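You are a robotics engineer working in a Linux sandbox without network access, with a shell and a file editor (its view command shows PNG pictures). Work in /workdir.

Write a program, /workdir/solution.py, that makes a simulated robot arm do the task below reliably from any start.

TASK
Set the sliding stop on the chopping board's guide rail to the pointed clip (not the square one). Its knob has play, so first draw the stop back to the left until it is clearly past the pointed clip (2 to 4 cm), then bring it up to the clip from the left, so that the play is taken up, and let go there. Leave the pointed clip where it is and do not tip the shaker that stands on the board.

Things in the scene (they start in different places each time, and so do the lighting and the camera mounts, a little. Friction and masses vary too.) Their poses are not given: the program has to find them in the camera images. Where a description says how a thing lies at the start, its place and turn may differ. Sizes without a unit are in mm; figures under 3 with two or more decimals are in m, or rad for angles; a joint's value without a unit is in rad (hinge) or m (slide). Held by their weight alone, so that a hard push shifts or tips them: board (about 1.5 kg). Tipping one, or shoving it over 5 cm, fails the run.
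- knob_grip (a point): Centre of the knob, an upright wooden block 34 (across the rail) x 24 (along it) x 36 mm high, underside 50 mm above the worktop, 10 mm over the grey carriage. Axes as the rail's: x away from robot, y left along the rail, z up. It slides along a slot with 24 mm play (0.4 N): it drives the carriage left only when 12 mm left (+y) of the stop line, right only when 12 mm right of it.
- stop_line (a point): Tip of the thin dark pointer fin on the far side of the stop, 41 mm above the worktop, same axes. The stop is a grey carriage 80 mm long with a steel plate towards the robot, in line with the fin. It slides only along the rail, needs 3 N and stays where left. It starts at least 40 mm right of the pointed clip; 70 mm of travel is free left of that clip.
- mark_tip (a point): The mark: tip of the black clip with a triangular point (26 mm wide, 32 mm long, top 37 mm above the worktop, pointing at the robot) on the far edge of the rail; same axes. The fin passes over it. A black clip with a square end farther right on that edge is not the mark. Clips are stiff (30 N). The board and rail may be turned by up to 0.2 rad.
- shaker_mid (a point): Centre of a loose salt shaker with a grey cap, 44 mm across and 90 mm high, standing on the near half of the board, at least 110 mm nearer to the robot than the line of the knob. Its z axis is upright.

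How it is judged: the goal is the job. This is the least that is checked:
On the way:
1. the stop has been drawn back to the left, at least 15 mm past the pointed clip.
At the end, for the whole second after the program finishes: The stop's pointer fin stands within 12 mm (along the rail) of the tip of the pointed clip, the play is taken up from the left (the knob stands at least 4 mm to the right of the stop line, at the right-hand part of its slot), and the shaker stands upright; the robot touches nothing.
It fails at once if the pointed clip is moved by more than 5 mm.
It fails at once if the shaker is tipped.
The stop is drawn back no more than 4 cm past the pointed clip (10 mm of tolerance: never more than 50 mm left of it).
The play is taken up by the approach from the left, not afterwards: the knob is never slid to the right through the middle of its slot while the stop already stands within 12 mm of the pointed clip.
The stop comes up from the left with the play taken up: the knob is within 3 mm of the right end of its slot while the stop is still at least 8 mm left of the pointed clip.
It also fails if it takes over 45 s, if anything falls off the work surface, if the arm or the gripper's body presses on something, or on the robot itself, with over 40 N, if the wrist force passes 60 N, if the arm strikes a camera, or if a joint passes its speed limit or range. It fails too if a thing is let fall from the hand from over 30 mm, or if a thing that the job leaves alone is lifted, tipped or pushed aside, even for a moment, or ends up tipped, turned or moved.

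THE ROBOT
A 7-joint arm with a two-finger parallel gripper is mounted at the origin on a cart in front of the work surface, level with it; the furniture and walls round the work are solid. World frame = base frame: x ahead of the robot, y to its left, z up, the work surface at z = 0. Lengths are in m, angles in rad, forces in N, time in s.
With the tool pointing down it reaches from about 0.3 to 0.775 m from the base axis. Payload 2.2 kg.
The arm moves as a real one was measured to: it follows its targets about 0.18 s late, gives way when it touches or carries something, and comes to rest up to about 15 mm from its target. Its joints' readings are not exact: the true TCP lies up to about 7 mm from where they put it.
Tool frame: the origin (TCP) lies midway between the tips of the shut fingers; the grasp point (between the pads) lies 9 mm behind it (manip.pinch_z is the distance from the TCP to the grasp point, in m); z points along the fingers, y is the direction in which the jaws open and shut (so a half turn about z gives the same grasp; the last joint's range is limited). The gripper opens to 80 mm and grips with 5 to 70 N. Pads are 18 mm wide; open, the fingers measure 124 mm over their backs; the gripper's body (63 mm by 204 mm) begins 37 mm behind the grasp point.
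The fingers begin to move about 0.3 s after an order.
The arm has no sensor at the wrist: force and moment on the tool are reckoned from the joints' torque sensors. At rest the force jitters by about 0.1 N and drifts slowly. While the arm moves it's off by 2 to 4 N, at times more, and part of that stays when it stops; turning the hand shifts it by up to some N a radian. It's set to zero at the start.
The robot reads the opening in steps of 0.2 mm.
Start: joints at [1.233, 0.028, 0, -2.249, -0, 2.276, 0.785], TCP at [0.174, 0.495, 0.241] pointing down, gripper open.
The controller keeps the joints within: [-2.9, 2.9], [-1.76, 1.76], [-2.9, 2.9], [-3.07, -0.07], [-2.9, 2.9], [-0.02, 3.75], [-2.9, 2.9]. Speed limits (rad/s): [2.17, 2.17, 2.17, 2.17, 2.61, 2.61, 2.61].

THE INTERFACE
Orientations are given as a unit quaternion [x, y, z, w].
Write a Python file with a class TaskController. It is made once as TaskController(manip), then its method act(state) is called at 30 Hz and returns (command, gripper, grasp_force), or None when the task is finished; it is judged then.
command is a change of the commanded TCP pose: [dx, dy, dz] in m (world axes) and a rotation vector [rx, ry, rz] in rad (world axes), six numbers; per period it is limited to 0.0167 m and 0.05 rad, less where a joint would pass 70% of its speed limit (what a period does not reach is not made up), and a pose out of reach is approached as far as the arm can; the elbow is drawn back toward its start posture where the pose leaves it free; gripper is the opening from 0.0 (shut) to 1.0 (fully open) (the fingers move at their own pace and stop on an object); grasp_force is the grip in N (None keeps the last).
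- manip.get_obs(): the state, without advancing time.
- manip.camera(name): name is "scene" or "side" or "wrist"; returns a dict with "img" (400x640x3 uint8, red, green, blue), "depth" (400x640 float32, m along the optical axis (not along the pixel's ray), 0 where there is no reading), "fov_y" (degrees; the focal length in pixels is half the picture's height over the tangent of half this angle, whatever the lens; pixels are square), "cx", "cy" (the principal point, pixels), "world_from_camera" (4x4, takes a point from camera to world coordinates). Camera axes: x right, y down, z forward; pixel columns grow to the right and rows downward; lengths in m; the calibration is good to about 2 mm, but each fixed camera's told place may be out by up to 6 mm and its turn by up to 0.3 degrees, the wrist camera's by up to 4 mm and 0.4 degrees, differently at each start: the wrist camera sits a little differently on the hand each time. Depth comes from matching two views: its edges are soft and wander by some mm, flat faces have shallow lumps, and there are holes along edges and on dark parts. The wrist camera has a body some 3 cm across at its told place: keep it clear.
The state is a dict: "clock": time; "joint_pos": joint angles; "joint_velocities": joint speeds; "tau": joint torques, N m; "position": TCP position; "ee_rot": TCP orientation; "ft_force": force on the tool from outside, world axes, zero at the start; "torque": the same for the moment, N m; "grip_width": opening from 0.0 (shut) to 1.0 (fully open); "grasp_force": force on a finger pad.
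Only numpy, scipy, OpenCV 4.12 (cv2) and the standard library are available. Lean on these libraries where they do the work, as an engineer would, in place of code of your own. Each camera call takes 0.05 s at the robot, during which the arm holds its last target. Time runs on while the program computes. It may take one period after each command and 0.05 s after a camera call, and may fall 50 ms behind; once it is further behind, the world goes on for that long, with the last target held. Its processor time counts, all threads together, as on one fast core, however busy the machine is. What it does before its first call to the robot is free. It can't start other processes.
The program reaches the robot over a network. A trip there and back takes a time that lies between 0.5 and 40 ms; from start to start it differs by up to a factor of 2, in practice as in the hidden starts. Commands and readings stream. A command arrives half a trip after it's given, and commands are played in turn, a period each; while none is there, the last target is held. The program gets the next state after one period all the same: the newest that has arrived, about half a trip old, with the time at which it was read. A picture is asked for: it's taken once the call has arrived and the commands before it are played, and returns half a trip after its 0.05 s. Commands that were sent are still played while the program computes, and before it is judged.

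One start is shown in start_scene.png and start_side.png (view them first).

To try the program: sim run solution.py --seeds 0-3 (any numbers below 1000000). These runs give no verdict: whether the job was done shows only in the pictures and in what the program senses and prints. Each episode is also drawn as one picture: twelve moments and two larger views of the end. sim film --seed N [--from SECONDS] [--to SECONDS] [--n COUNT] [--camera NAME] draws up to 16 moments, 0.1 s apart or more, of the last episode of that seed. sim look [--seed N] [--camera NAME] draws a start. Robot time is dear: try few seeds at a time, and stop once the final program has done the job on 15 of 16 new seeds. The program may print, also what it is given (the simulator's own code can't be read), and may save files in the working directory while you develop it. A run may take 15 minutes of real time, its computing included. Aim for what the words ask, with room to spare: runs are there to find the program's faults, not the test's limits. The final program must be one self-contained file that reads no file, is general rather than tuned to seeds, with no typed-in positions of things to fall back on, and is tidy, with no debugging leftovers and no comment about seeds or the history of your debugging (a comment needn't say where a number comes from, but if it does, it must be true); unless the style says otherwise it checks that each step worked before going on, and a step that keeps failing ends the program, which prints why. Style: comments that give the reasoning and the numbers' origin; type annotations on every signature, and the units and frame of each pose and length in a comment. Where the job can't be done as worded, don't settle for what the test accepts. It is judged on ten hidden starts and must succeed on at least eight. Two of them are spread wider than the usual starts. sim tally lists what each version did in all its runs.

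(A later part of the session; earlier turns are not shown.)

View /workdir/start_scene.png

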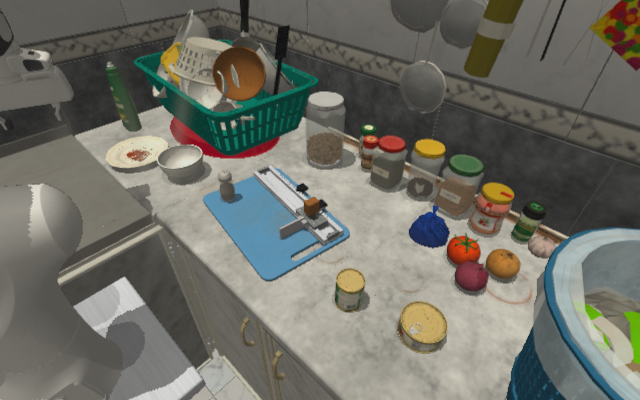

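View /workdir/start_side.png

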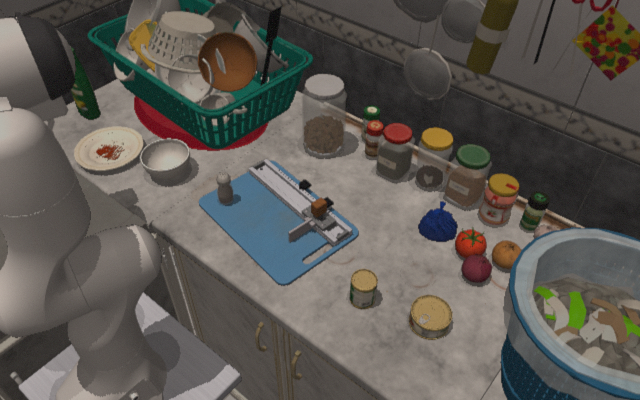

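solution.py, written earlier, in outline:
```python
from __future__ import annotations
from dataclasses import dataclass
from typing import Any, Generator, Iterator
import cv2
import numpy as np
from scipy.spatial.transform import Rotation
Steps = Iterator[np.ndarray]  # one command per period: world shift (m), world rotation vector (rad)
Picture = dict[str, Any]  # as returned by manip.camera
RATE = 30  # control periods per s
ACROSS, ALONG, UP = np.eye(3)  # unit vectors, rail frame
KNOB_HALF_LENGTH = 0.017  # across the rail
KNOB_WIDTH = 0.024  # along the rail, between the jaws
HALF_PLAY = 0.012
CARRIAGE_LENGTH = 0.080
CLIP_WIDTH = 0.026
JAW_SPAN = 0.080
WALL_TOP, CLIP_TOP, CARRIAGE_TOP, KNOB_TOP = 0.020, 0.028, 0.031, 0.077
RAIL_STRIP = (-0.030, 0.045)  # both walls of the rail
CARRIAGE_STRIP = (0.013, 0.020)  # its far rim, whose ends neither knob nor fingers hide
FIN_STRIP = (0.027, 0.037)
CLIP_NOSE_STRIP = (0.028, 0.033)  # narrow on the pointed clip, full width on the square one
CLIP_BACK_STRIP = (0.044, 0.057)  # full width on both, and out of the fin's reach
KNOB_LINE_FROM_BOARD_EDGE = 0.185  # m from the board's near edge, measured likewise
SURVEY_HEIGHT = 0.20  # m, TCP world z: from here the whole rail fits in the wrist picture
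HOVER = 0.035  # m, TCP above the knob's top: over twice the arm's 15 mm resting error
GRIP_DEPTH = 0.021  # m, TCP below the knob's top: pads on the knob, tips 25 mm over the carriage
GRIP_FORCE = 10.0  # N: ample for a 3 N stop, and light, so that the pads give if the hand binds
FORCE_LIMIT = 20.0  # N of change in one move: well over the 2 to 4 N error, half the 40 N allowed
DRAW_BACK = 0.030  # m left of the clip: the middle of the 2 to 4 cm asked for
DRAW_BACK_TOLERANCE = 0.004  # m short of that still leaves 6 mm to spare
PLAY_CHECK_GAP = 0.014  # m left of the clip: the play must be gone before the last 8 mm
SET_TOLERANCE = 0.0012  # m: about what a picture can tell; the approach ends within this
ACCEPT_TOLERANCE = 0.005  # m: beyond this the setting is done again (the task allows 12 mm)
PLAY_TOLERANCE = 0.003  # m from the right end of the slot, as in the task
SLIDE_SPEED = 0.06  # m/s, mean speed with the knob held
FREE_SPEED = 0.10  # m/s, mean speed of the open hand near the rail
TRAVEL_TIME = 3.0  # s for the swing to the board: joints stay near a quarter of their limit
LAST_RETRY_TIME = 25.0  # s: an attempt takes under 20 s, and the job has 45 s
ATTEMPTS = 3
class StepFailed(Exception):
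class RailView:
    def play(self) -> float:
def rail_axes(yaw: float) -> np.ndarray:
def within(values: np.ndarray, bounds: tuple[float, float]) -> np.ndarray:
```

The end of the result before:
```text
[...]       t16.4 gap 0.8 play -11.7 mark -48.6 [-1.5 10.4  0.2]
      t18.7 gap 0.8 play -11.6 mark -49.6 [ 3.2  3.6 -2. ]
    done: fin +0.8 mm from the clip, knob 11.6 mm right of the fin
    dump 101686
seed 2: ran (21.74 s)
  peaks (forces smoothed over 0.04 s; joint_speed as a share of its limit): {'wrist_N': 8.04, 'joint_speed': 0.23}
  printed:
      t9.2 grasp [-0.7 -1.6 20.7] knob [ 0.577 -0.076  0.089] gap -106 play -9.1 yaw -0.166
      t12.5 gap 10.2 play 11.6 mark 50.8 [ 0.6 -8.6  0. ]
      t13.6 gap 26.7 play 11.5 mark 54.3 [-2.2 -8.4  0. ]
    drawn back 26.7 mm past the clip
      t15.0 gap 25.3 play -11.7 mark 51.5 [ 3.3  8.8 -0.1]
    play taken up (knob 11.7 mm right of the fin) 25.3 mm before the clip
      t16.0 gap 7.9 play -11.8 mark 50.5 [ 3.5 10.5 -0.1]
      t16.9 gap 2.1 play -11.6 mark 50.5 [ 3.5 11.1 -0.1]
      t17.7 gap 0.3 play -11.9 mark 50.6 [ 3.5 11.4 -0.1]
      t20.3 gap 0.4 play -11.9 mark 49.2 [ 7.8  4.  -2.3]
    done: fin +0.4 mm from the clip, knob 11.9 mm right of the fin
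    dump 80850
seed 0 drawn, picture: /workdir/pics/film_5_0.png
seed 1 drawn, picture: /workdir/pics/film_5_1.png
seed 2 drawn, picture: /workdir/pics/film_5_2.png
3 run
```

```bash
cd /workdir; cat > dev/chk.py <<'E'
import sys,time,pickle;sys.path.insert(0,'/workdir')
from solution import *
np.set_printoptions(suppress=True,precision=1)
o=[]
for n in sys.argv[1:]:
  S,L=pickle.load(open(f'dev/r_{n}.pkl','rb'))
  sc=[c for nm,c,_,_ in S if nm=='scene']
  a,b=sc[0]['img'],sc[-1]['img']
  d=np.clip(128+2*(b.astype(int)-a),0,255).astype('u1')
  o.append(np.hstack([cv2.resize(x[140:320,170:410,::-1],None,fx=2.6,fy=2.6) for x in(a,b,d)]))
cv2.imwrite('m.png',np.vstack(o))
E
python3 dev/chk.py 85515 101686 80850
python3 - <<'E'
import sys,time,pickle;sys.path.insert(0,'/workdir')
from solution import *
from dev.u import hm
S,L=pickle.load(open('dev/r_85515.pkl','rb'))
W=[(c,st,y) for n,c,st,y in S if n=='wrist']
for i,(c,st,y) in enumerate(W):
    v=read_rail(c,y);print(i,round(st['clock'],1),v.knob.round(4),round(v.stop,4),v.clips)
cv2.imwrite('m2.png',np.vstack([np.hstack([W[i][0]['img'][...,::-1],hm(W[i][0],0,.06)]) for i in (1,6,9)]))
E
```

View /workdir/m.png

View /workdir/m2.png

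```text
0 4.2 [ 0.6048 -0.0521  0.0929] -0.0494 [(-0.019804939058590883, False), (0.06413054638952605, True)]
1 4.2 [ 0.6044 -0.0545  0.0929] -0.0522 [(-0.021943224719262022, False), (0.06138766010795752, True)]
2 6.2 [ 0.6036 -0.0555  0.0916] -0.0525 [(-0.02260602466784394, False), (0.06136625499170344, True)]
3 7.7 [ 0.6036 -0.0548  0.0911] -0.052 [(-0.021588226782973476, False)]
4 8.9 [ 0.6035 -0.0591  0.0911] -0.052 [(-0.021716032498542377, False)]
5 12.3 [0.5988 0.0942 0.0911] 0.0829 [(0.004381121062596714, False), (0.08781728017019919, True)]
6 12.3 [0.5988 0.0941 0.0911] 0.0829 [(0.004523628022031661, False), (0.0880792673186373, True)]
7 12.3 [0.5988 0.0941 0.0911] 0.0829 [(0.003933332218535447, False), (0.087930717214503, True)]
8 16.1 [0.5989 0.0905 0.0913] 0.0793 [(-0.00021550215413782773, False), (0.0838026600829001, True)]
9 17.8 [0.5992 0.093  0.0914] 0.0817 [(0.003033626932159545, False), (0.08646300005070419, True)]
10 19.0 [0.5987 0.0936 0.091 ] 0.0827 [(0.0038070178040392096, False), (0.0878794139000732, True)]
11 20.1 [0.5988 0.0895 0.091 ] 0.0828 [(0.003942690533072566, False), (0.0875879910082446, True)]
12 21.0 [0.5984 0.0963 0.0911] 0.0853 [(0.005191119421617161, False), (0.0890696133292605, True)]
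13 21.0 [0.5983 0.0963 0.0911] 0.0852 [(0.005420157281962695, False), (0.08895497316176851, True)]
14 21.0 [0.5984 0.0963 0.0911] 0.0852 [(0.0054939372599967125, False), (0.08910715756673299, True)]
15 24.8 [0.5987 0.0926 0.0912] 0.0812 [(0.0009065475959844542, False), (0.08468367486190745, True)]
16 26.5 [0.5988 0.0952 0.0914] 0.0843 [(0.0038159204168831447, False), (0.08751260275280942, True)]
17 27.7 [0.5983 0.0959 0.091 ] 0.085 [(0.0048215441658126905, False), (0.08873439103923031, True)]
18 28.8 [0.5984 0.0917 0.091 ] 0.085 [(0.0049210168937569975, False), (0.08854292437672377, True)]
19 29.6 [0.598  0.0975 0.0911] 0.0865 [(0.006164949262774312, False), (0.08949012791928082, True)]
20 29.6 [0.598  0.0975 0.0911] 0.0863 [(0.006102478047134699, False), (0.089509114875446, True)]
21 29.6 [0.598  0.0974 0.0911] 0.0864 [(0.005666835962309349, False), (0.08932974779776037, True)]
```

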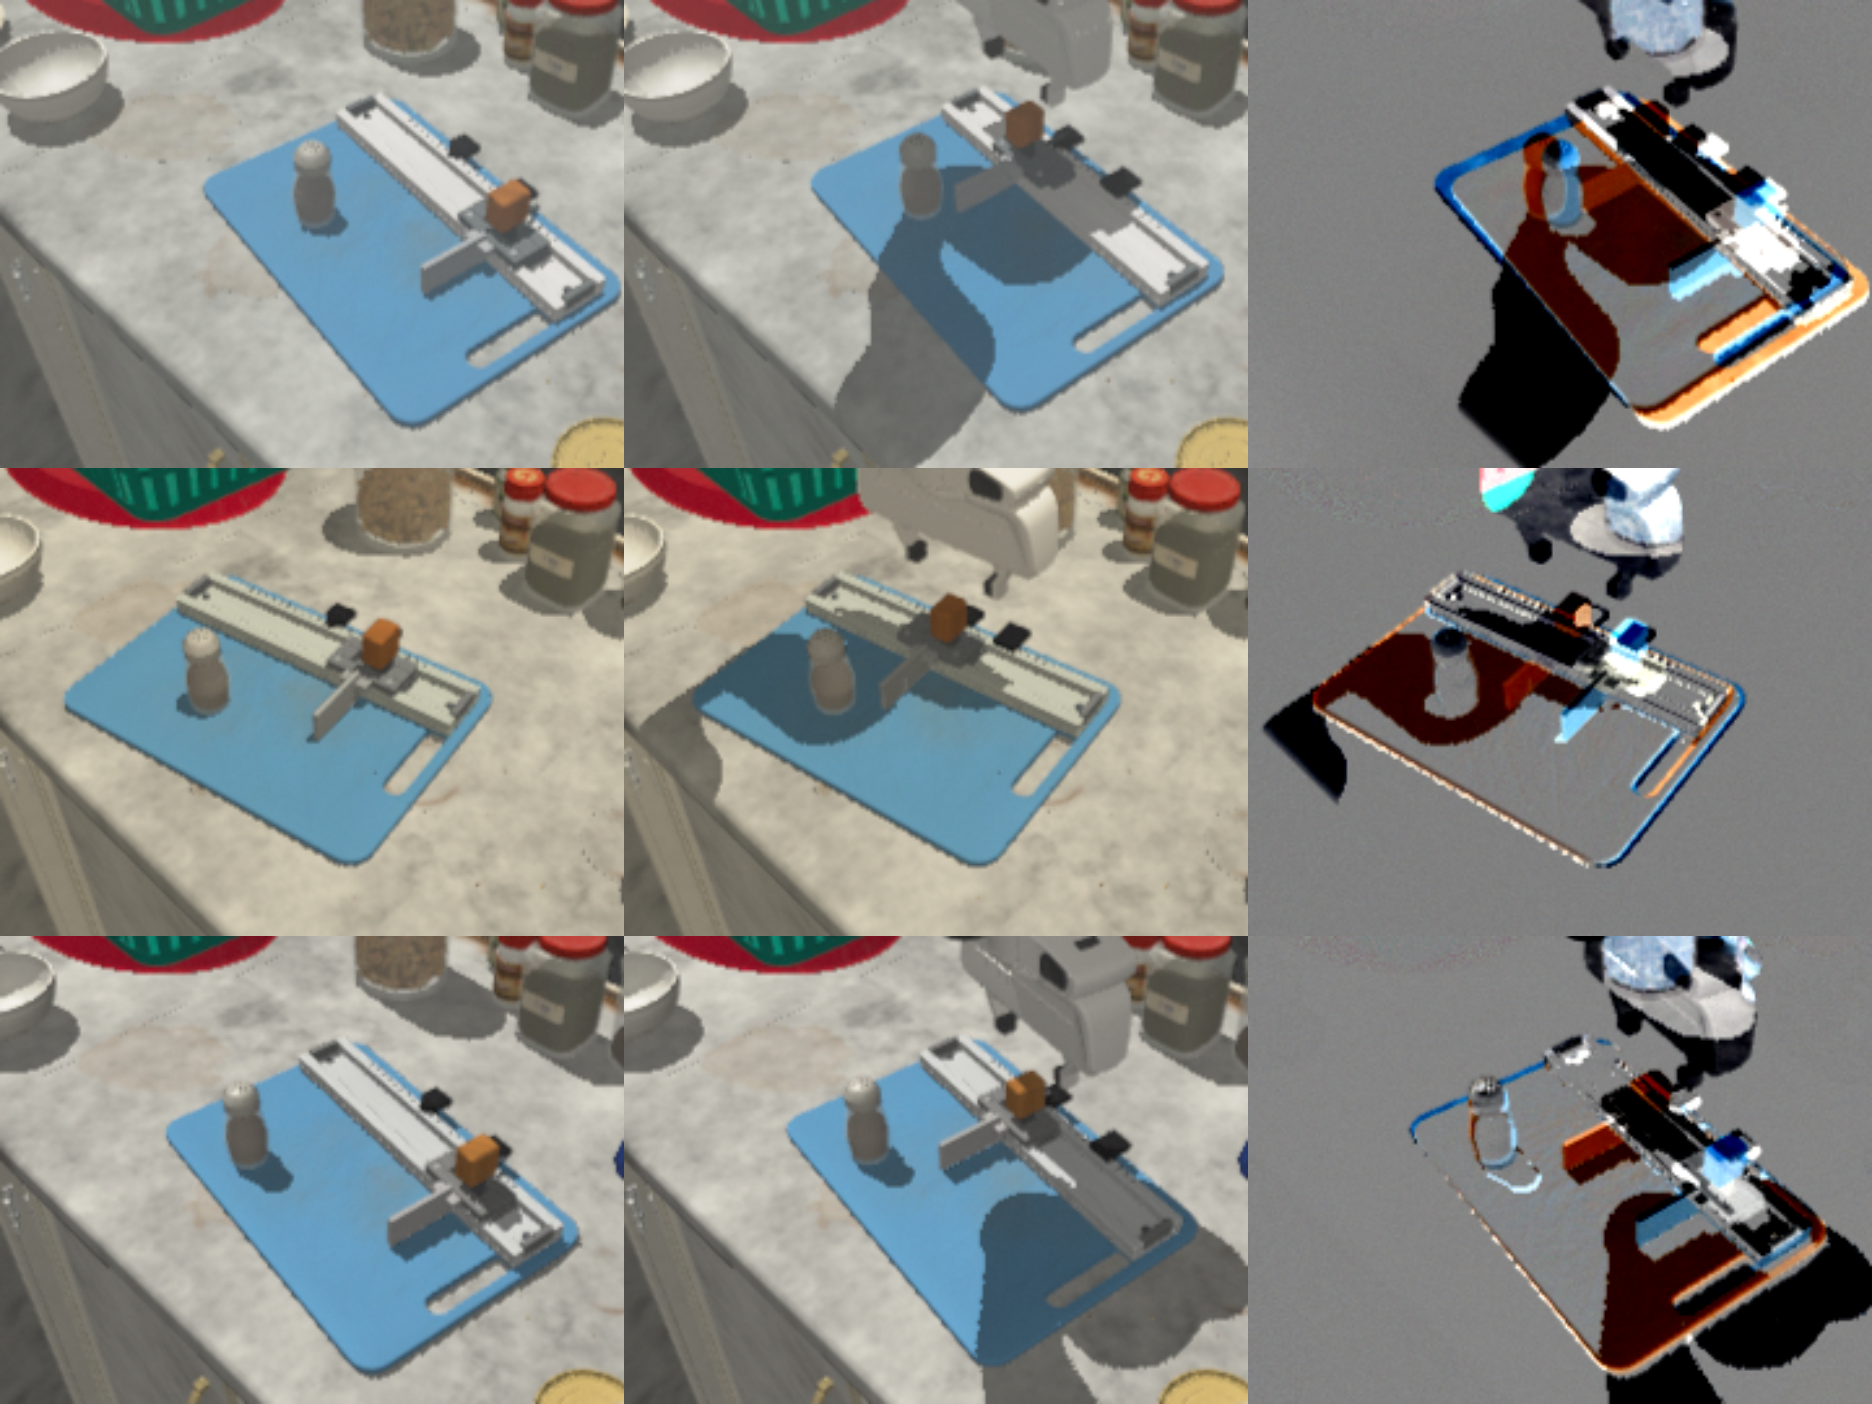

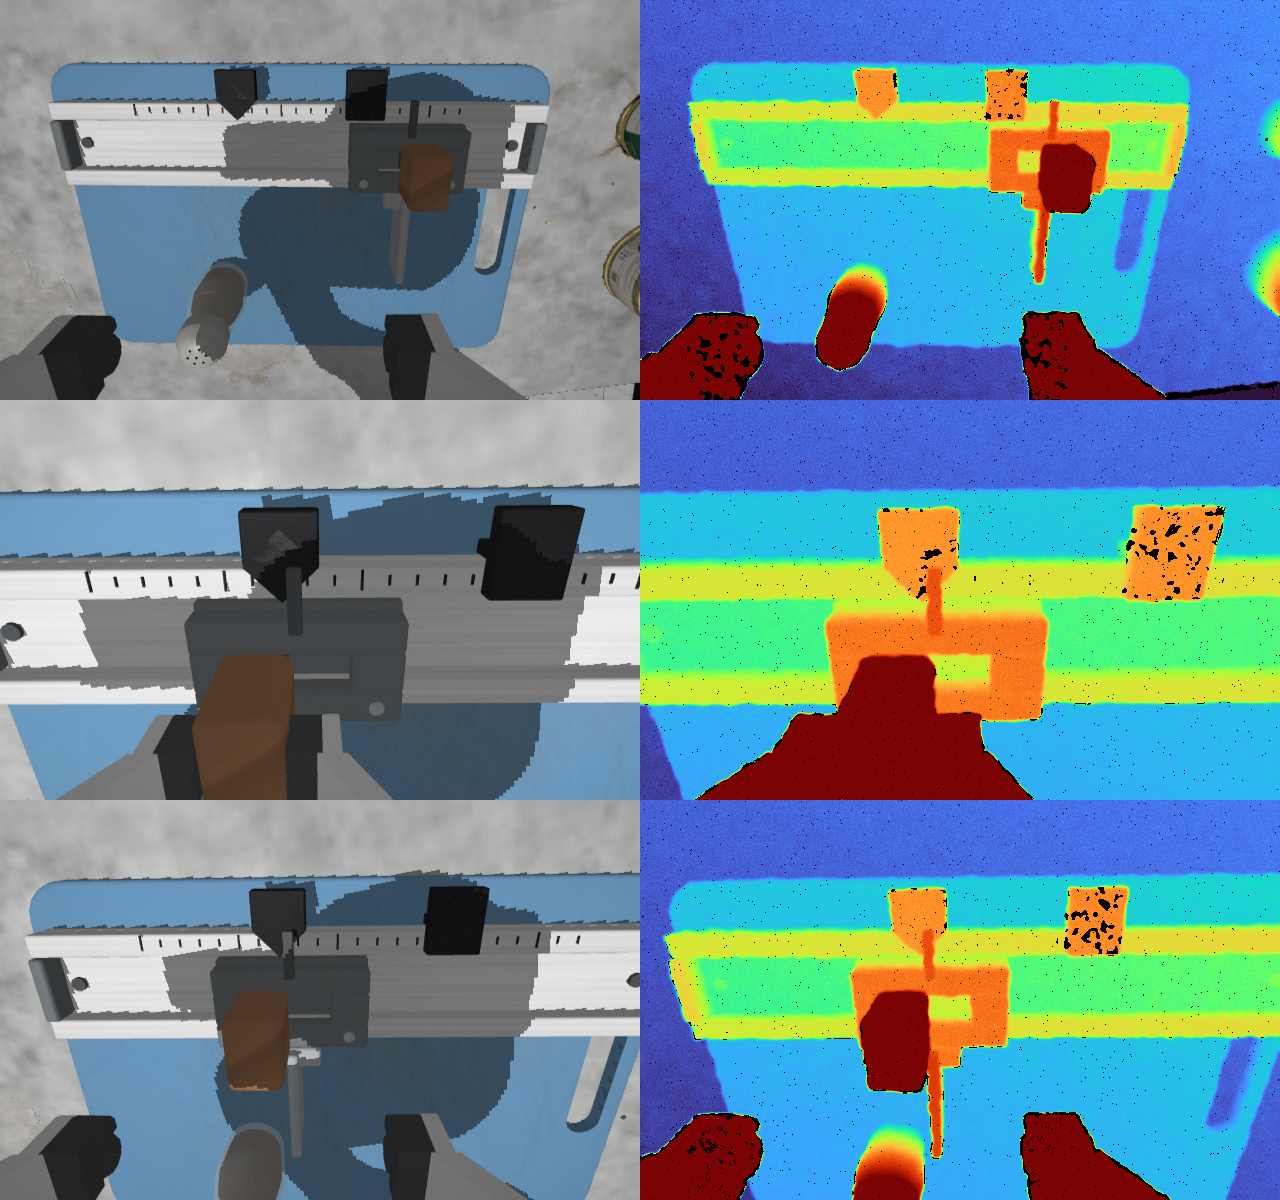

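```bash
cd /workdir; cat > dev/f.py <<'E'
import sys,time,pickle;sys.path.insert(0,'/workdir')
from solution import *
np.set_printoptions(suppress=True,precision=1,linewidth=200,floatmode='fixed',sign=' ')
S,L=pickle.load(open(f'dev/r_{sys.argv[1]}.pkl','rb'));yaw=S[-1][3];A=rail_axes(yaw)
up=Rotation.from_euler("xz",[np.pi,yaw])
for st,p in L[::int(sys.argv[4])]:
    if float(sys.argv[2])<st['clock']<float(sys.argv[3]): print('%.2f'%st['clock'],st['position']@A*1e3,(st['position']-p)@A*1e3,'F',st['ft_force']@A,'M',st['torque']@A*10,'rot',(Rotation.from_quat(st['ee_rot'])*up.inv()).as_rotvec()@A*1e3,round(st['grip_width']*80,1))
E
python3 dev/f.py 85515 6.2 14 4; echo; python3 dev/f.py 101686 7 18 5
```

```text
6.34 [598.9 -51.4 129.0] [-6.0  3.4  6.4] F [ 7.8 -5.2 -2.0] M [ -9.8 -13.2  -4.3] rot [  3.7   9.1 -22.5] 80.0
6.47 [599.1 -51.6 128.3] [-6.6  4.0 15.6] F [ 7.3 -5.2 -0.4] M [ -9.6 -12.6  -4.3] rot [  4.3   8.3 -21.3] 80.0
6.61 [599.4 -52.1 123.3] [-7.3  4.5 23.1] F [ 6.8 -6.4 -0.0] M [-11.3 -11.6  -4.1] rot [  4.5   7.3 -21.2] 80.0
6.74 [599.3 -52.9 112.7] [-8.4  4.6 25.2] F [ 5.4 -6.3  0.0] M [-11.0  -9.5  -3.4] rot [  3.9   7.6 -22.1] 80.0
6.88 [599.2 -53.8  99.0] [-9.4  4.5 22.3] F [ 6.0 -4.8 -0.4] M [ -8.1 -10.3  -3.5] rot [  2.7   8.9 -22.9] 80.0
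7.01 [599.7 -54.7  85.8] [-9.4  4.0 15.6] F [ 6.8 -7.6 -2.4] M [-13.9 -11.5  -4.1] rot [  1.6  10.1 -23.4] 80.0
7.14 [600.6 -55.5  75.8] [-8.6  3.3  6.5] F [ 6.2 -5.3  0.0] M [ -8.7 -10.8  -3.5] rot [  0.8  10.9 -23.2] 80.0
7.28 [601.5 -56.0  71.0] [-7.7  2.8  1.7] F [ 8.6 -5.6 -1.8] M [-10.1 -14.8  -4.7] rot [  0.6  11.3 -21.9] 80.0
7.41 [602.5 -56.1  70.8] [-6.7  2.7  1.5] F [ 8.0 -7.2 -1.5] M [-13.0 -13.9  -4.7] rot [  0.8  10.2 -20.2] 80.0
7.54 [603.4 -56.2  71.4] [-5.8  2.6  2.1] F [ 8.9 -6.1 -1.6] M [-11.6 -15.1  -5.0] rot [  1.0   8.5 -18.4] 80.0
7.67 [603.6 -56.3  71.6] [-5.6  2.5  2.3] F [ 9.0 -5.6 -1.8] M [-10.4 -15.3  -5.0] rot [  1.3   8.1 -16.7] 80.0
7.87 [603.6 -56.4  71.5] [-5.6  2.4  2.2] F [ 9.4 -5.3 -1.8] M [ -9.8 -16.1  -5.2] rot [  1.6   8.3 -14.7] 80.0
8.00 [603.6 -56.4  71.4] [-5.6  2.4  2.1] F [ 9.2 -5.3 -1.6] M [-10.0 -15.8  -5.1] rot [  1.8   8.4 -13.5] 80.0
8.13 [603.6 -56.4  71.4] [-5.6  2.4  2.1] F [ 9.5 -5.0 -1.7] M [ -9.3 -16.1  -5.1] rot [  2.0   8.5 -12.1] 76.6
8.27 [603.6 -56.5  71.4] [-5.6  2.3  2.1] F [ 8.8 -5.4 -1.2] M [ -9.9 -15.2  -4.9] rot [  2.2   8.5 -10.7] 64.5
8.40 [603.6 -56.6  71.3] [-5.6  2.2  2.0] F [ 8.4 -5.7 -0.7] M [ -9.9 -14.5  -4.7] rot [ 2.3  8.6 -9.5] 51.2
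8.53 [603.6 -56.6  71.3] [-5.6  2.2  2.0] F [ 8.8 -5.5 -0.7] M [ -9.8 -15.2  -5.0] rot [ 2.5  8.6 -8.3] 37.8
8.67 [603.7 -56.3  71.3] [-5.5  2.5  2.0] F [ 7.6 -5.7 -0.6] M [ -9.7 -13.1  -4.4] rot [ 3.1  8.6 -6.9] 24.7
8.80 [603.7 -56.3  71.3] [-5.5  2.6  2.0] F [ 7.5 -5.6  0.3] M [-10.6 -12.3  -4.8] rot [ 2.8  8.6 -5.0] 24.0
8.98 [603.7 -56.3  71.3] [-5.5  2.0  2.0] F [ 6.6 -5.9  1.3] M [-10.9 -10.7  -5.1] rot [ 3.1  8.6 -4.0] 24.0
9.12 [603.7 -56.3  71.3] [-5.4 -0.3  1.9] F [ 6.0 -6.6  1.3] M [-12.4  -9.2  -5.1] rot [ 3.3  8.6 -3.4] 24.0
9.25 [603.7 -56.2  71.2] [-5.3 -3.9  1.9] F [ 5.6 -7.2  2.5] M [-13.3  -8.5  -5.5] rot [ 3.0  8.7 -2.1] 24.0
9.38 [603.8 -54.8  71.2] [-5.0 -7.7  1.8] F [ 4.2 -6.5  3.4] M [-12.9  -4.4  -6.2] rot [ 3.5  8.8 -0.9] 24.0
9.52 [604.1 -51.4  71.2] [ -4.5 -10.8   1.7] F [ 3.8 -8.3  2.6] M [-16.6  -3.9  -6.0] rot [ 4.6  8.7 -0.3] 24.0
9.65 [604.5 -46.4  71.2] [ -3.8 -13.4   1.6] F [ 1.7 -9.9  4.4] M [-18.9  -0.3  -5.1] rot [ 6.3  8.7  0.5] 24.0
9.78 [604.9 -40.3  71.2] [ -3.1 -15.8   1.5] F [ 2.1 -9.9  3.8] M [-19.4  -1.0  -5.1] rot [ 7.5  8.7  1.4] 24.0
9.92 [605.3 -33.4  71.2] [ -2.4 -18.2   1.4] F [  5.7 -11.2   5.1] M [-21.5  -9.2  -4.6] rot [ 6.5  8.9  2.8] 24.0
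10.05 [605.6 -28.1  71.2] [ -1.8 -22.7   1.3] F [ 2.4 -9.8  3.3] M [-19.2  -2.7  -3.1] rot [ 4.1  9.2  3.0] 24.0
10.18 [605.9 -20.2  71.2] [ -1.1 -25.2   1.1] F [  5.3 -10.9   2.3] M [-21.3  -8.0  -4.1] rot [ 3.7  9.3  3.6] 24.0
10.32 [606.2  -9.9  71.2] [ -0.5 -25.6   1.0] F [  4.7 -11.4   3.5] M [-21.6  -7.3  -3.8] rot [ 3.8  9.4  4.8] 24.0
10.45 [ 606.2    1.3   71.2] [ -0.1 -25.2   0.9] F [ 4.6 -8.8  1.4] M [-18.1  -7.2  -3.3] rot [ 3.9  9.5  5.5] 24.0
10.58 [ 606.1   12.4   71.2] [  0.2 -24.7   0.7] F [  7.0 -10.2   1.6] M [-19.8 -12.1  -3.7] rot [ 3.9  9.4  5.9] 24.0
10.72 [ 606.1   23.2   71.3] [  0.5 -24.4   0.7] F [  8.2 -10.9   0.2] M [-19.9 -15.2  -3.6] rot [ 4.0  8.2  5.9] 24.0
10.85 [ 605.7   33.8   71.3] [  0.4 -24.0   0.6] F [ 7.4 -9.3 -1.3] M [-17.6 -13.8  -2.6] rot [ 3.9  8.0  6.9] 24.0
10.98 [ 605.0   44.2   71.3] [  0.0 -23.2   0.5] F [  9.1 -10.6  -3.9] M [-21.0 -16.5  -3.2] rot [ 3.7  8.1  8.8] 24.0
11.12 [ 604.2   54.1   71.3] [ -0.5 -22.3   0.4] F [  6.9 -11.8  -3.9] M [-22.8 -13.1  -2.0] rot [  3.6   8.2  10.1] 24.0
11.25 [ 603.3   63.3   71.3] [ -1.1 -21.1   0.3] F [  6.9 -11.0  -2.9] M [-20.8 -13.2  -1.6] rot [  3.5   8.2  11.1] 24.0
11.38 [ 602.4   71.7   71.3] [ -1.8 -19.8   0.2] F [ 7.0 -9.3 -1.8] M [-17.2 -13.8  -1.5] rot [  3.3   8.3  11.8] 24.0
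11.52 [ 601.4   79.1   71.3] [ -2.6 -18.2   0.1] F [ 8.5 -9.9 -2.8] M [-18.7 -16.2  -2.1] rot [  3.2   8.3  12.3] 24.0
11.65 [ 600.6   85.5   71.3] [ -3.3 -16.4   0.1] F [  8.2 -10.0  -1.8] M [-18.4 -15.8  -1.9] rot [  3.1   8.3  12.6] 24.0
11.78 [ 599.8   90.6   71.3] [ -3.9 -14.3   0.0] F [ 9.8 -9.9 -3.3] M [-18.5 -18.2  -2.6] rot [  3.0   8.3  12.7] 24.0
11.92 [ 599.3   94.3   71.3] [ -4.4 -12.0   0.0] F [10.4 -9.0 -3.5] M [-17.0 -19.4  -2.9] rot [  3.0   8.3  12.6] 24.0
12.05 [ 598.9   96.4   71.3] [-4.8 -9.8  0.0] F [  9.0 -10.5  -4.5] M [-19.9 -17.2  -2.5] rot [  2.9   8.3  12.4] 24.0
12.18 [ 598.8   97.1   71.3] [-4.9 -9.2  0.0] F [  9.3 -10.1  -4.2] M [-19.1 -17.7  -2.4] rot [  2.9   8.3  12.3] 24.0
12.47 [ 598.8   97.1   71.3] [-4.9 -9.2  0.0] F [ 9.0 -9.9 -3.9] M [-18.5 -17.2  -2.4] rot [  2.9   8.4  12.3] 24.0
12.61 [ 598.8   97.1   71.3] [-4.8 -9.2  0.0] F [ 9.2 -9.9 -3.9] M [-18.4 -17.4  -2.3] rot [  2.9   8.3  12.2] 24.0
12.74 [ 598.8   97.1   71.3] [-4.9 -9.2  0.0] F [ 9.2 -9.9 -3.9] M [-18.4 -17.3  -2.4] rot [  2.9   8.3  12.3] 24.0
12.88 [ 599.1   99.8   71.8] [-4.6 -6.5  0.6] F [ 7.9 -8.2 -0.9] M [-14.5 -13.8  -4.7] rot [ 4.4  7.2  9.1] 33.0
13.01 [ 599.1  103.2   72.3] [-4.5 -3.1  1.0] F [ 8.7 -7.6 -0.3] M [-13.2 -14.9  -4.9] rot [ 5.2  6.0  8.9] 46.1
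13.14 [ 599.1  104.1   72.4] [-4.6 -2.2  1.1] F [ 8.5 -7.4 -0.3] M [-13.0 -14.6  -4.9] rot [ 5.3  5.8  8.6] 59.4
13.28 [ 599.1  104.1   72.4] [-4.6 -2.2  1.1] F [ 8.2 -7.9 -0.7] M [-13.7 -14.1  -4.8] rot [ 5.3  5.9  8.4] 72.5
13.41 [ 599.1  104.1   72.4] [-4.6 -2.2  1.1] F [ 7.5 -7.8 -0.5] M [-13.4 -13.1  -4.4] rot [ 5.3  5.9  8.4] 79.5
13.54 [ 599.1  104.1   72.4] [-4.6 -2.2  0.8] F [ 7.3 -7.6 -0.4] M [-13.0 -12.8  -4.3] rot [ 5.3  5.9  8.4] 80.0
13.68 [ 599.1  104.1   72.4] [-4.6 -2.2 -5.1] F [ 7.3 -7.8 -0.6] M [-13.6 -12.8  -4.3] rot [ 5.3  5.8  8.4] 80.0
13.81 [ 600.2  104.3   73.3] [ -3.5  -2.0 -15.7] F [ 7.4 -6.9 -0.5] M [-11.9 -13.1  -4.4] rot [ 5.6  3.6  8.4] 80.0
13.94 [ 602.7  104.7   77.4] [ -1.0  -1.6 -25.4] F [ 3.8 -6.7 -2.3] M [-12.2  -6.6  -2.5] rot [ 6.6 -1.9  8.4] 80.0

7.04 [ 556.5 -127.1   68.2] [-6.1  2.3  1.8] F [-2.7  1.4  0.0] M [ 0.4  0.4  0.4] rot [ -6.0  11.0 -19.2] 80.0
7.21 [ 557.4 -127.1   68.7] [-5.2  2.3  2.2] F [-5.0  0.6  0.4] M [ 0.3  0.9 -0.6] rot [ -4.2   9.0 -19.9] 80.0
7.42 [ 557.5 -126.8   68.6] [-5.1  2.6  2.2] F [-5.7  0.4  0.6] M [-0.0  0.8 -1.0] rot [ -1.6   8.5 -20.5] 80.0
7.59 [ 557.5 -126.7   68.6] [-5.1  2.7  2.1] F [-5.7  0.9  0.7] M [ 0.1  0.8 -0.7] rot [ -0.1   8.3 -21.0] 80.0
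7.76 [ 557.6 -126.5   68.5] [-5.0  2.9  2.1] F [-4.8  0.6  1.2] M [-0.1  0.1 -0.7] rot [  1.4   8.0 -21.2] 74.0
7.92 [ 557.6 -126.5   68.5] [-5.0  2.9  2.0] F [-5.1  0.3  1.1] M [-0.2  0.3 -1.1] rot [  2.1   7.9 -20.1] 57.7
8.09 [ 557.6 -126.6   68.5] [-5.0  2.8  2.0] F [-4.6  0.2  1.9] M [-0.4 -0.4 -0.9] rot [  2.3   8.0 -18.6] 41.2
8.26 [ 557.5 -126.7   68.4] [-5.1  2.7  2.0] F [-5.0  0.2  1.7] M [-1.2  0.0 -0.7] rot [  2.5   8.0 -17.1] 24.7
8.43 [ 557.5 -126.7   68.4] [-5.1  2.6  1.9] F [-5.6  0.2  2.3] M [-0.9  0.8 -0.9] rot [  2.1   8.2 -14.6] 24.0
8.64 [ 557.5 -126.8   68.4] [-5.0  0.9  1.9] F [-6.4  0.5  3.5] M [-0.7  2.1 -1.1] rot [  2.5   8.1 -13.4] 24.0
8.81 [ 557.6 -126.6   68.3] [-4.8 -3.9  1.8] F [-6.9  0.2  4.5] M [-1.9  3.4 -1.2] rot [  2.3   8.3 -11.8] 24.0
8.97 [ 557.9 -125.0   68.3] [-4.1 -9.9  1.6] F [-10.3   1.0   5.6] M [-1.5 11.0 -0.7] rot [ 2.5  8.3 -7.7] 24.0
9.14 [ 558.9 -120.6   68.3] [ -2.7 -15.2   1.5] F [-10.7  -1.3   7.1] M [-2.8 13.1 -2.5] rot [ 4.6  7.9 -1.7] 24.0
9.31 [ 560.4 -113.3   68.3] [ -0.8 -19.1   1.3] F [-10.6   2.1   5.2] M [-2.1 14.4  1.2] rot [ 6.6  7.7  1.5] 24.0
9.47 [ 561.6 -103.1   68.3] [  0.9 -21.3   1.1] F [-7.4 -3.0  3.2] M [-7.1  9.1 -0.9] rot [ 7.0  8.6  4.6] 24.0
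9.64 [562.4 -94.7  68.3] [  2.3 -25.9   0.9] F [-8.7 -3.0  5.2] M [-8.3  9.4  0.8] rot [ 4.3  9.9  5.9] 24.0
9.81 [562.4 -83.3  68.3] [  2.8 -27.5   0.7] F [-10.5  -3.0   4.8] M [-8.1  9.5  0.4] rot [  4.3  12.1   6.9] 24.0
9.97 [562.1 -69.5  68.2] [  3.1 -26.2   0.4] F [-9.3 -3.5  2.3] M [-7.5  9.9  0.0] rot [  4.9  14.4   7.8] 24.0
10.14 [561.9 -56.0  68.2] [  3.3 -24.2   0.2] F [-6.7 -3.5  4.9] M [-7.7  6.4  0.6] rot [  5.1  16.0   8.4] 24.0
10.31 [561.7 -43.8  68.2] [  3.6 -22.1   0.1] F [-6.9 -2.1  3.2] M [-6.8  7.2  1.6] rot [  5.1  16.2   8.5] 24.0
10.47 [561.6 -33.2  68.2] [  3.7 -19.5  -0.1] F [-5.8 -1.2  4.1] M [-6.5  5.5  2.4] rot [  4.9  15.9   8.4] 24.0
10.64 [561.5 -24.5  68.2] [  3.8 -16.3  -0.1] F [-7.3 -2.7  2.7] M [-6.4  6.6  0.9] rot [  4.8  15.7   8.3] 24.0
10.81 [561.4 -18.2  68.2] [  3.8 -12.5  -0.2] F [-5.9 -3.4  3.2] M [-6.5  5.4  0.5] rot [  4.7  15.5   8.1] 24.0
10.97 [561.3 -15.0  68.2] [ 3.8 -9.3 -0.2] F [-5.8 -1.9  3.0] M [-5.8  5.7  1.7] rot [  4.5  15.3   7.8] 24.0
11.14 [561.3 -14.5  68.2] [ 3.8 -8.9 -0.2] F [-5.3 -1.6  2.1] M [-5.4  6.1  2.0] rot [  4.5  15.2   7.5] 24.0
11.42 [561.3 -14.5  68.2] [  3.8 -12.2  -0.2] F [-5.4 -2.0  2.3] M [-5.7  5.9  1.9] rot [  4.5  15.2   7.5] 24.0
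11.58 [561.3 -13.2  68.2] [  3.8 -17.4  -0.2] F [-5.0 -2.4  2.3] M [-6.2  6.1  2.2] rot [  4.3  15.3   7.2] 24.0
11.75 [561.2  -7.7  68.2] [  3.7 -16.3  -0.2] F [-6.9 -1.7  1.2] M [-5.7  7.8  2.0] rot [  4.3  15.5   7.6] 24.0
11.92 [561.1  -1.5  68.2] [  3.6 -10.4  -0.2] F [-7.0 -3.4  2.3] M [-6.2  6.7  0.3] rot [  4.3  15.7   8.1] 24.0
12.08 [ 561.1    0.2   68.2] [ 3.6 -8.6 -0.2] F [-7.0 -4.3  3.4] M [-6.4  5.8 -0.2] rot [  4.2  15.8   7.8] 24.0
12.35 [ 561.1    0.2   68.2] [ 3.4 -5.7 -0.2] F [-7.0 -4.3  3.5] M [-6.3  5.7 -0.3] rot [  4.2  15.8   7.7] 24.0
12.52 [ 561.1    0.2   68.2] [ 2.8  1.9 -0.1] F [-7.1 -3.8  3.8] M [-5.7  5.5 -0.2] rot [  4.2  15.7   7.7] 24.0
12.68 [561.1  -0.3  68.2] [ 2.0 11.7 -0.1] F [-7.3  0.1  4.3] M [ 1.4  4.9  0.2] rot [  4.2  15.7   7.0] 24.0
12.85 [561.2  -4.8  68.3] [ 1.3 17.9 -0.0] F [-5.2  2.9  1.0] M [ 2.3  3.2  3.7] rot [ 4.3 15.2 -1.2] 24.0
13.02 [561.3 -14.6  68.3] [  0.7  17.5   0.1] F [-5.3  0.5 -1.1] M [ 0.5 -1.2  2.3] rot [  4.3  14.0 -11.5] 24.2
13.18 [561.4 -25.1  68.3] [  0.4  13.0   0.1] F [-7.4  4.2 -0.8] M [ 5.8  4.2  1.9] rot [  3.8  11.7 -14.0] 24.2
13.35 [561.3 -29.1  68.4] [  0.2  10.2   0.2] F [-3.0  5.4 -0.8] M [ 5.8 -1.6  1.6] rot [  3.9  11.4 -18.5] 24.2
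13.52 [561.3 -29.6  68.4] [ 0.2  9.6  0.2] F [-2.8  5.5 -0.6] M [ 5.6 -2.4  1.8] rot [  3.9  11.3 -19.5] 24.2
13.79 [561.3 -29.6  68.4] [  0.2  10.9   0.2] F [-2.6  5.5 -0.9] M [ 5.6 -2.2  2.0] rot [  3.9  11.3 -19.5] 24.2
13.96 [561.3 -30.1  68.4] [  0.2  16.9   0.2] F [-3.1  6.1 -1.1] M [ 6.5 -2.2  2.1] rot [  3.9  11.2 -19.8] 24.2
14.12 [561.2 -34.1  68.4] [  0.1  20.9   0.2] F [-3.4  6.3 -1.8] M [ 6.7 -2.6  1.7] rot [  3.9  10.2 -19.8] 24.2
14.29 [560.9 -41.9  68.4] [-0.2 18.6  0.2] F [-5.2  6.0 -2.1] M [ 6.4 -1.0  0.6] rot [  3.9   9.1 -21.1] 24.0
14.46 [560.3 -49.2  68.4] [-0.8 11.9  0.2] F [-4.3  5.3 -4.1] M [ 6.1 -0.2  0.2] rot [  4.0   9.1 -23.9] 24.0
14.62 [560.1 -51.6  68.4] [-1.0  9.5  0.2] F [-2.5  6.1 -3.5] M [ 6.1 -1.6  1.2] rot [  4.1   9.0 -24.9] 24.0
14.89 [560.1 -51.6  68.4] [-1.0 11.1  0.2] F [-2.5  6.0 -3.3] M [ 5.6 -1.4  1.3] rot [  4.1   9.0 -24.9] 24.0
15.06 [560.1 -51.9  68.4] [-1.0 14.8  0.2] F [-2.6  6.3 -3.5] M [ 6.5 -1.7  0.8] rot [  4.1   9.0 -24.5] 24.0
15.22 [560.1 -54.4  68.4] [-1.0 13.9  0.2] F [-2.5  5.3 -4.2] M [ 6.3 -2.0 -0.1] rot [  4.0   8.0 -24.5] 24.0
15.39 [560.0 -57.4  68.4] [-1.1 10.9  0.2] F [-2.8  4.7 -3.1] M [ 5.5 -1.0 -0.1] rot [  3.9   6.9 -25.1] 24.0
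15.56 [559.9 -58.1  68.4] [-1.2 10.2  0.2] F [-2.4  4.0 -3.0] M [ 5.0 -1.9 -0.5] rot [  4.0   6.9 -25.4] 24.0
15.83 [559.9 -58.1  68.4] [-1.2 11.1  0.2] F [-2.5  4.2 -3.1] M [ 5.2 -1.7 -0.6] rot [  4.0   6.9 -25.4] 24.0
16.00 [559.9 -58.3  68.4] [-1.2 12.8  0.2] F [-2.8  4.1 -3.1] M [ 5.5 -2.6 -1.0] rot [  4.0   6.9 -25.2] 24.0
16.17 [559.8 -59.7  68.4] [-1.3 11.7  0.2] F [-3.4  3.9 -2.2] M [ 5.1 -1.7 -1.3] rot [  4.0   6.9 -25.5] 24.0
16.33 [559.6 -60.9  68.4] [-1.5 10.5  0.2] F [-3.5  4.7 -2.1] M [ 5.3 -2.0 -0.7] rot [  4.0   6.8 -26.0] 24.0
16.60 [559.6 -61.0  68.4] [-1.5 10.4  0.2] F [-3.6  4.3 -2.1] M [ 4.9 -2.7 -0.9] rot [  4.0   6.8 -26.1] 24.0
16.77 [559.6 -61.0  68.4] [-1.5 10.4  0.2] F [-3.7  4.2 -2.1] M [ 4.9 -2.7 -1.0] rot [  4.0   6.8 -26.1] 24.0
16.93 [559.4 -63.2  68.4] [-1.7  8.1  0.2] F [-5.5  2.4  0.1] M [ 0.6  1.3  0.3] rot [  4.0   6.8 -27.1] 33.2
17.10 [559.0 -67.0  68.4] [-2.2  4.4  0.2] F [-5.2  2.0  0.2] M [ 0.3  1.2  0.3] rot [  4.0   6.8 -29.1] 49.7
17.27 [558.9 -67.5  68.4] [-2.2  3.9  0.2] F [-5.2  3.2  0.9] M [ 0.6  0.5  1.1] rot [  4.0   6.8 -29.3] 66.2
17.43 [558.9 -67.5  68.4] [-2.2  3.9  0.2] F [-4.9  2.9  0.7] M [ 0.6  0.7  1.0] rot [  4.0   6.8 -29.3] 79.0
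17.60 [558.9 -67.5  68.4] [-2.2  3.9 -0.1] F [-4.8  3.0  0.8] M [ 0.6  0.5  1.1] rot [  4.0   6.8 -29.3] 80.0
17.77 [558.9 -67.5  68.4] [-2.2  3.9 -8.6] F [-5.0  3.2  0.6] M [ 0.7  0.6  1.3] rot [  4.0   6.8 -29.3] 80.0
17.93 [559.9 -67.6  70.1] [ -1.2   3.8 -22.6] F [-6.2  3.3  0.1] M [ 0.6  1.1  0.9] rot [  3.7   3.4 -29.3] 80.0
```

```bash
cd /workdir; cat > dev/exp.txt <<'E'
GRIP_FORCE=35.
SLIDE_SPEED=0.03
class TaskController(TaskController):
    def attempt(s,place):
        view = yield from s.survey(place)
        view = yield from s.grasp_knob(view.knob)
        def rep(t):
            v=read_rail(s.manip.camera('wrist'),s.yaw)
            print(t,'%.1f'%s.state['clock'],np.round((s.tcp()-s.commanded())*1e3,1),'F',(s.state['ft_force']@rail_axes(s.yaw)).round(1),'knob-tcp',np.round((v.knob-s.tcp())*1e3,1),[round(c*1e3,1) for c,_ in v.clips],'stop %.1f'%(v.stop*1e3))
        rep('grip')
        yield from s.move(s.tcp(),.3);rep('rebase')
        for i in range(4):
            yield from s.move(s.commanded()-.003*UP,.3);rep('press')
        d=s.mark+.03-view.knob[1]
        yield from s.glide(s.commanded()+d*ALONG,.03);rep('left')
        yield from s.glide(s.commanded()-.08*ALONG,.03);rep('right')
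        yield from s.move(s.tcp(),.6);rep('relax')
        yield from s.let_go();rep('free')
E
cat solution.py dev/wrap.txt dev/exp.txt > dev/run.py; sim run dev/run.py --seeds 0; python3 dev/f.py 85515 11 24 8;python3 dev/chk.py 85515
```

View /workdir/m.png

```text
seed 0: ran (25.79 s)
  peaks (forces smoothed over 0.04 s; joint_speed as a share of its limit): {'wrist_N': 12.4, 'joint_speed': 0.23}
  printed:
      t8.9 grasp [-0.2 -2.8 19.8] knob [ 0.603 -0.059  0.091] gap -113 play -7.2 yaw -0.188
    grip 8.9 [-5.5  2.5  2. ] F [ 7.2 -5.4  0.6] knob-tcp [-0.1 -2.9 19.8] [-21.7] stop -51.9
    rebase 9.6 [-0.  -0.3 -0.1] F [ 6.5 -7.   2. ] knob-tcp [-0.1 -2.8 19.8] [-21.7] stop -51.9
    press 10.2 [-0.  -0.3  2.9] F [ 6.1 -7.4  3.8] knob-tcp [-0.  -2.9 19.8] [-21.6] stop -51.8
    press 10.9 [-0.  -0.3  5.8] F [ 5.5 -7.1  5.5] knob-tcp [-0.1 -2.9 19.9] [-21.5] stop -52.0
    press 11.5 [-0.  -0.3  8.8] F [ 4.6 -7.2  6.5] knob-tcp [-0.1 -2.9 19.9] [-21.6] stop -51.8
    press 12.2 [-0.  -0.3 11.8] F [ 4.4 -7.1  7.2] knob-tcp [-0.2 -2.9 19.9] [-21.5] stop -51.7
    left 17.9 [ 1.2 -9.5 11.8] F [  8.5 -12.5   0.6] knob-tcp [-0.1 -2.9 19.8] [-15.4, 68.1] stop 70.3
    right 21.2 [ 4.6 11.4 11.7] F [ 1.5 -2.8  9.9] knob-tcp [-0.3 -2.9 19.9] [-20.4, 63.2] stop 33.9
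    relax 22.1 [-0.   0.2  0.2] F [ 4.9 -5.1  2.5] knob-tcp [-0.3 -2.9 19.9] [-20.1, 63.5] stop 34.1
    free 24.4 [ 2.9  0.5 -1.5] F [ 8.7 -7.9 -0.3] knob-tcp [ -2.9  -4.1 -34.1] [-21.3, 62.5] stop 33.5
    dump 85515
seed 0 drawn, picture: /workdir/pics/film_6_0.png
1 run
11.19 [603.7 -56.6  71.1] [-0.0 -0.3  8.8] F [ 5.0 -7.2  5.9] M [-14.2  -7.1  -6.4] rot [ 3.0  8.8 -1.8] 23.8
11.46 [603.7 -56.6  71.1] [-0.0 -0.3  8.8] F [ 4.8 -7.2  6.4] M [-14.3  -6.4  -6.3] rot [ 3.0  8.8 -1.8] 23.8
11.78 [603.7 -56.6  71.1] [-0.0 -0.3 11.4] F [ 4.6 -7.1  6.8] M [-14.0  -5.9  -6.3] rot [ 3.0  8.8 -1.8] 23.8
12.04 [603.7 -56.6  71.1] [-0.0 -0.3 11.8] F [ 4.4 -7.1  7.1] M [-14.0  -5.6  -6.3] rot [ 3.1  8.8 -1.8] 23.8
12.37 [603.7 -56.6  71.1] [-0.0 -0.7 11.8] F [ 4.3 -7.0  7.5] M [-13.8  -5.3  -6.3] rot [ 3.1  8.8 -1.9] 23.8
12.63 [603.7 -56.4  71.1] [-0.0 -3.0 11.8] F [ 4.1 -7.3  7.7] M [-14.3  -4.9  -6.2] rot [ 2.6  8.9 -2.0] 23.8
12.90 [603.8 -54.5  71.0] [ 0.2 -5.3 11.7] F [ 3.3 -7.5  9.3] M [-14.9  -2.8  -6.3] rot [ 2.9  8.9 -1.9] 23.8
13.17 [604.2 -50.7  71.0] [ 0.5 -7.5 11.7] F [ 1.2 -7.5 10.0] M [-15.5   0.9  -5.6] rot [ 4.2  8.9 -1.2] 23.8
13.43 [604.6 -45.6  71.0] [ 0.9 -9.7 11.7] F [-2.0 -7.6  9.9] M [-16.6   6.7  -3.9] rot [ 5.9  8.8 -0.3] 23.8
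13.70 [605.1 -38.2  71.0] [  1.4 -10.9  11.7] F [ 1.9 -8.9  8.6] M [-19.3  -0.2  -5.0] rot [ 6.2  8.9  1.0] 23.8
13.97 [605.4 -33.3  71.0] [  1.7 -15.6  11.7] F [-0.3 -9.7  9.5] M [-19.8   3.2  -3.3] rot [ 3.6  9.0  1.3] 23.8
14.23 [605.7 -25.4  71.0] [  2.1 -18.1  11.7] F [  0.9 -10.5   9.0] M [-20.9   0.5  -2.9] rot [ 2.8  9.1  2.4] 23.8
14.50 [606.1 -14.1  71.0] [  2.4 -17.6  11.7] F [  1.4 -10.4  10.3] M [-20.4   0.1  -3.8] rot [ 2.7  9.1  3.5] 23.8
14.77 [606.2  -2.9  71.0] [  2.6 -17.6  11.7] F [ 1.4 -9.5  9.2] M [-19.4   0.5  -3.8] rot [ 2.7  9.2  3.8] 23.8
15.03 [ 606.2    8.6   71.0] [  2.5 -17.5  11.7] F [  2.4 -10.8   8.9] M [-21.2  -2.1  -3.7] rot [ 2.9  9.3  3.9] 23.8
15.30 [ 606.1   20.0   71.1] [  2.5 -17.1  11.8] F [  6.1 -11.8   4.9] M [-22.9  -9.5  -4.4] rot [ 2.9  8.3  3.9] 23.8
15.57 [ 606.1   31.1   71.1] [  2.4 -16.8  11.8] F [  7.2 -11.7   3.0] M [-23.1 -11.7  -4.5] rot [ 3.0  6.4  3.8] 23.8
15.83 [ 606.1   41.7   71.1] [  2.4 -16.4  11.8] F [  5.7 -11.0   3.2] M [-21.6  -9.2  -3.4] rot [ 3.2  3.6  3.6] 23.8
16.10 [ 606.0   51.5   71.1] [  2.3 -16.0  11.8] F [ 8.2 -9.4  3.0] M [-18.9 -13.1  -3.8] rot [ 3.3  0.4  3.4] 23.8
16.37 [ 606.0   60.3   71.1] [  2.3 -15.5  11.8] F [  7.6 -11.2   3.7] M [-21.3 -12.2  -3.2] rot [ 3.5 -3.1  3.1] 23.8
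16.63 [ 605.6   68.0   71.1] [  1.9 -14.8  11.8] F [ 9.2 -8.8  2.1] M [-18.0 -14.6  -3.2] rot [ 3.6 -5.1  3.6] 23.8
16.90 [ 604.9   74.7   71.1] [  1.3 -13.6  11.8] F [ 12.0 -10.9   2.9] M [-21.3 -19.5  -4.6] rot [ 3.6 -5.3  5.5] 23.8
17.17 [ 604.9   79.8   71.1] [  1.2 -12.3  11.8] F [ 10.0 -10.4   3.3] M [-20.1 -16.0  -3.6] rot [ 3.7 -6.0  5.7] 23.8
17.43 [ 604.9   83.2   71.1] [  1.2 -10.8  11.8] F [ 10.4 -12.2   2.7] M [-23.6 -16.4  -4.1] rot [ 3.8 -6.5  5.6] 23.8
17.70 [ 604.9   84.7   71.1] [ 1.2 -9.5 11.8] F [  8.8 -12.8   0.4] M [-25.7 -13.3  -3.4] rot [ 3.9 -6.7  5.6] 23.8
18.02 [ 604.9   84.8   71.1] [ 1.2 -9.0 11.8] F [  8.5 -12.4   0.5] M [-24.9 -13.1  -3.3] rot [ 3.9 -6.7  5.6] 23.8
18.28 [ 604.9   84.8   71.1] [ 1.2 -5.5 11.8] F [  8.7 -12.4   0.5] M [-24.9 -13.1  -3.3] rot [ 3.9 -6.7  5.6] 23.8
18.55 [ 604.9   84.7   71.1] [  1.2   0.8  11.8] F [  8.6 -11.1   1.0] M [-21.9 -12.9  -3.3] rot [ 3.8 -6.7  5.5] 23.8
18.82 [ 605.0   84.2   71.1] [  1.3   8.8  11.8] F [ 7.3 -8.4  1.4] M [-16.2 -10.3  -2.8] rot [ 3.8 -6.7  4.7] 23.8
19.08 [ 605.3   79.3   71.0] [  1.6  13.7  11.7] F [ 3.7 -6.7  9.6] M [-13.0  -2.2  -1.1] rot [ 3.6 -5.3 -3.3] 23.8
19.35 [ 606.3   70.1   71.0] [  2.7  15.2  11.7] F [ 1.0 -6.7  7.6] M [-13.7   2.6   0.2] rot [  3.3  -4.8 -10.3] 23.8
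19.62 [ 607.2   59.1   71.0] [  3.5  14.9  11.7] F [ 3.8 -1.3 10.3] M [ 0.1 -2.7 -2.5] rot [  2.5  -3.3 -13.8] 23.8
19.88 [ 607.5   53.7   71.0] [  3.8  19.5  11.7] F [ 1.8 -2.1  9.2] M [-2.9  0.7 -2.0] rot [  2.4  -2.7 -14.5] 23.8
20.15 [ 608.3   44.1   71.0] [  4.6  18.6  11.7] F [ 2.3 -1.7 10.1] M [-1.8  0.4 -2.9] rot [  2.4  -2.8 -17.4] 23.8
20.42 [ 608.5   35.3   71.0] [  4.8  16.4  11.7] F [ 3.5 -4.0  9.5] M [-6.2 -1.7 -3.9] rot [  2.3  -2.4 -18.7] 23.8
20.68 [ 608.4   29.3   71.0] [  4.7  14.3  11.7] F [ 3.6 -2.8  8.5] M [-4.5 -1.7 -3.8] rot [  2.2  -1.9 -18.6] 23.8
20.95 [ 608.3   26.0   71.0] [  4.7  11.8  11.7] F [ 1.6 -2.7  9.2] M [-4.3  1.5 -2.9] rot [  2.2  -1.7 -18.6] 23.8
21.27 [ 608.3   25.6   71.0] [  4.5  11.0  11.3] F [ 1.6 -2.8  9.9] M [-4.2  1.4 -2.9] rot [  2.2  -1.6 -18.5] 23.8
21.53 [ 608.3   25.6   71.1] [ 1.9  4.7  5.0] F [ 2.4 -2.5  7.3] M [-3.9 -0.5 -2.9] rot [  2.2  -1.6 -18.5] 23.8
21.80 [ 608.3   25.8   71.2] [-0.0  0.2  0.2] F [ 4.8 -4.7  2.8] M [-9.1 -5.5 -3.1] rot [  2.3  -1.5 -18.2] 23.8
22.07 [ 608.3   25.8   71.2] [-0.0  0.2  0.2] F [ 5.1 -5.1  2.6] M [-10.0  -6.0  -3.2] rot [  2.3  -1.5 -18.2] 23.8
22.39 [ 608.3   25.8   71.2] [-0.0  0.2  0.2] F [ 4.9 -5.2  2.5] M [-9.9 -5.9 -3.1] rot [  2.3  -1.5 -18.2] 23.8
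22.66 [ 608.3   25.9   71.2] [-0.0  0.3  0.2] F [ 7.1 -6.2 -0.9] M [-11.0 -12.1  -4.1] rot [  2.3  -1.5 -18.1] 36.1
22.93 [ 608.3   25.9   71.2] [-0.0  0.2  0.2] F [ 7.6 -5.8 -1.1] M [-10.6 -12.7  -4.3] rot [  2.3  -1.5 -18.2] 62.3
23.19 [ 608.3   25.9   71.2] [-0.0  0.2  0.2] F [ 7.2 -6.4 -1.2] M [-11.4 -12.3  -4.3] rot [  2.3  -1.5 -18.1] 79.8
23.46 [ 608.3   25.9   71.2] [-0.0  0.3 -8.6] F [ 7.2 -6.1 -0.6] M [-10.7 -12.3  -4.2] rot [  2.3  -1.5 -18.1] 80.0
23.73 [ 609.5   25.9   78.1] [  1.2   0.3 -27.8] F [ 7.2 -8.1 -2.1] M [-14.4 -12.2  -4.5] rot [  2.5  -4.6 -18.1] 80.0
23.99 [ 611.2   26.1  106.1] [  2.8   0.4 -19.8] F [ 7.6 -7.4 -2.8] M [-14.0 -12.6  -4.6] rot [  2.9  -6.9 -18.0] 80.0
```

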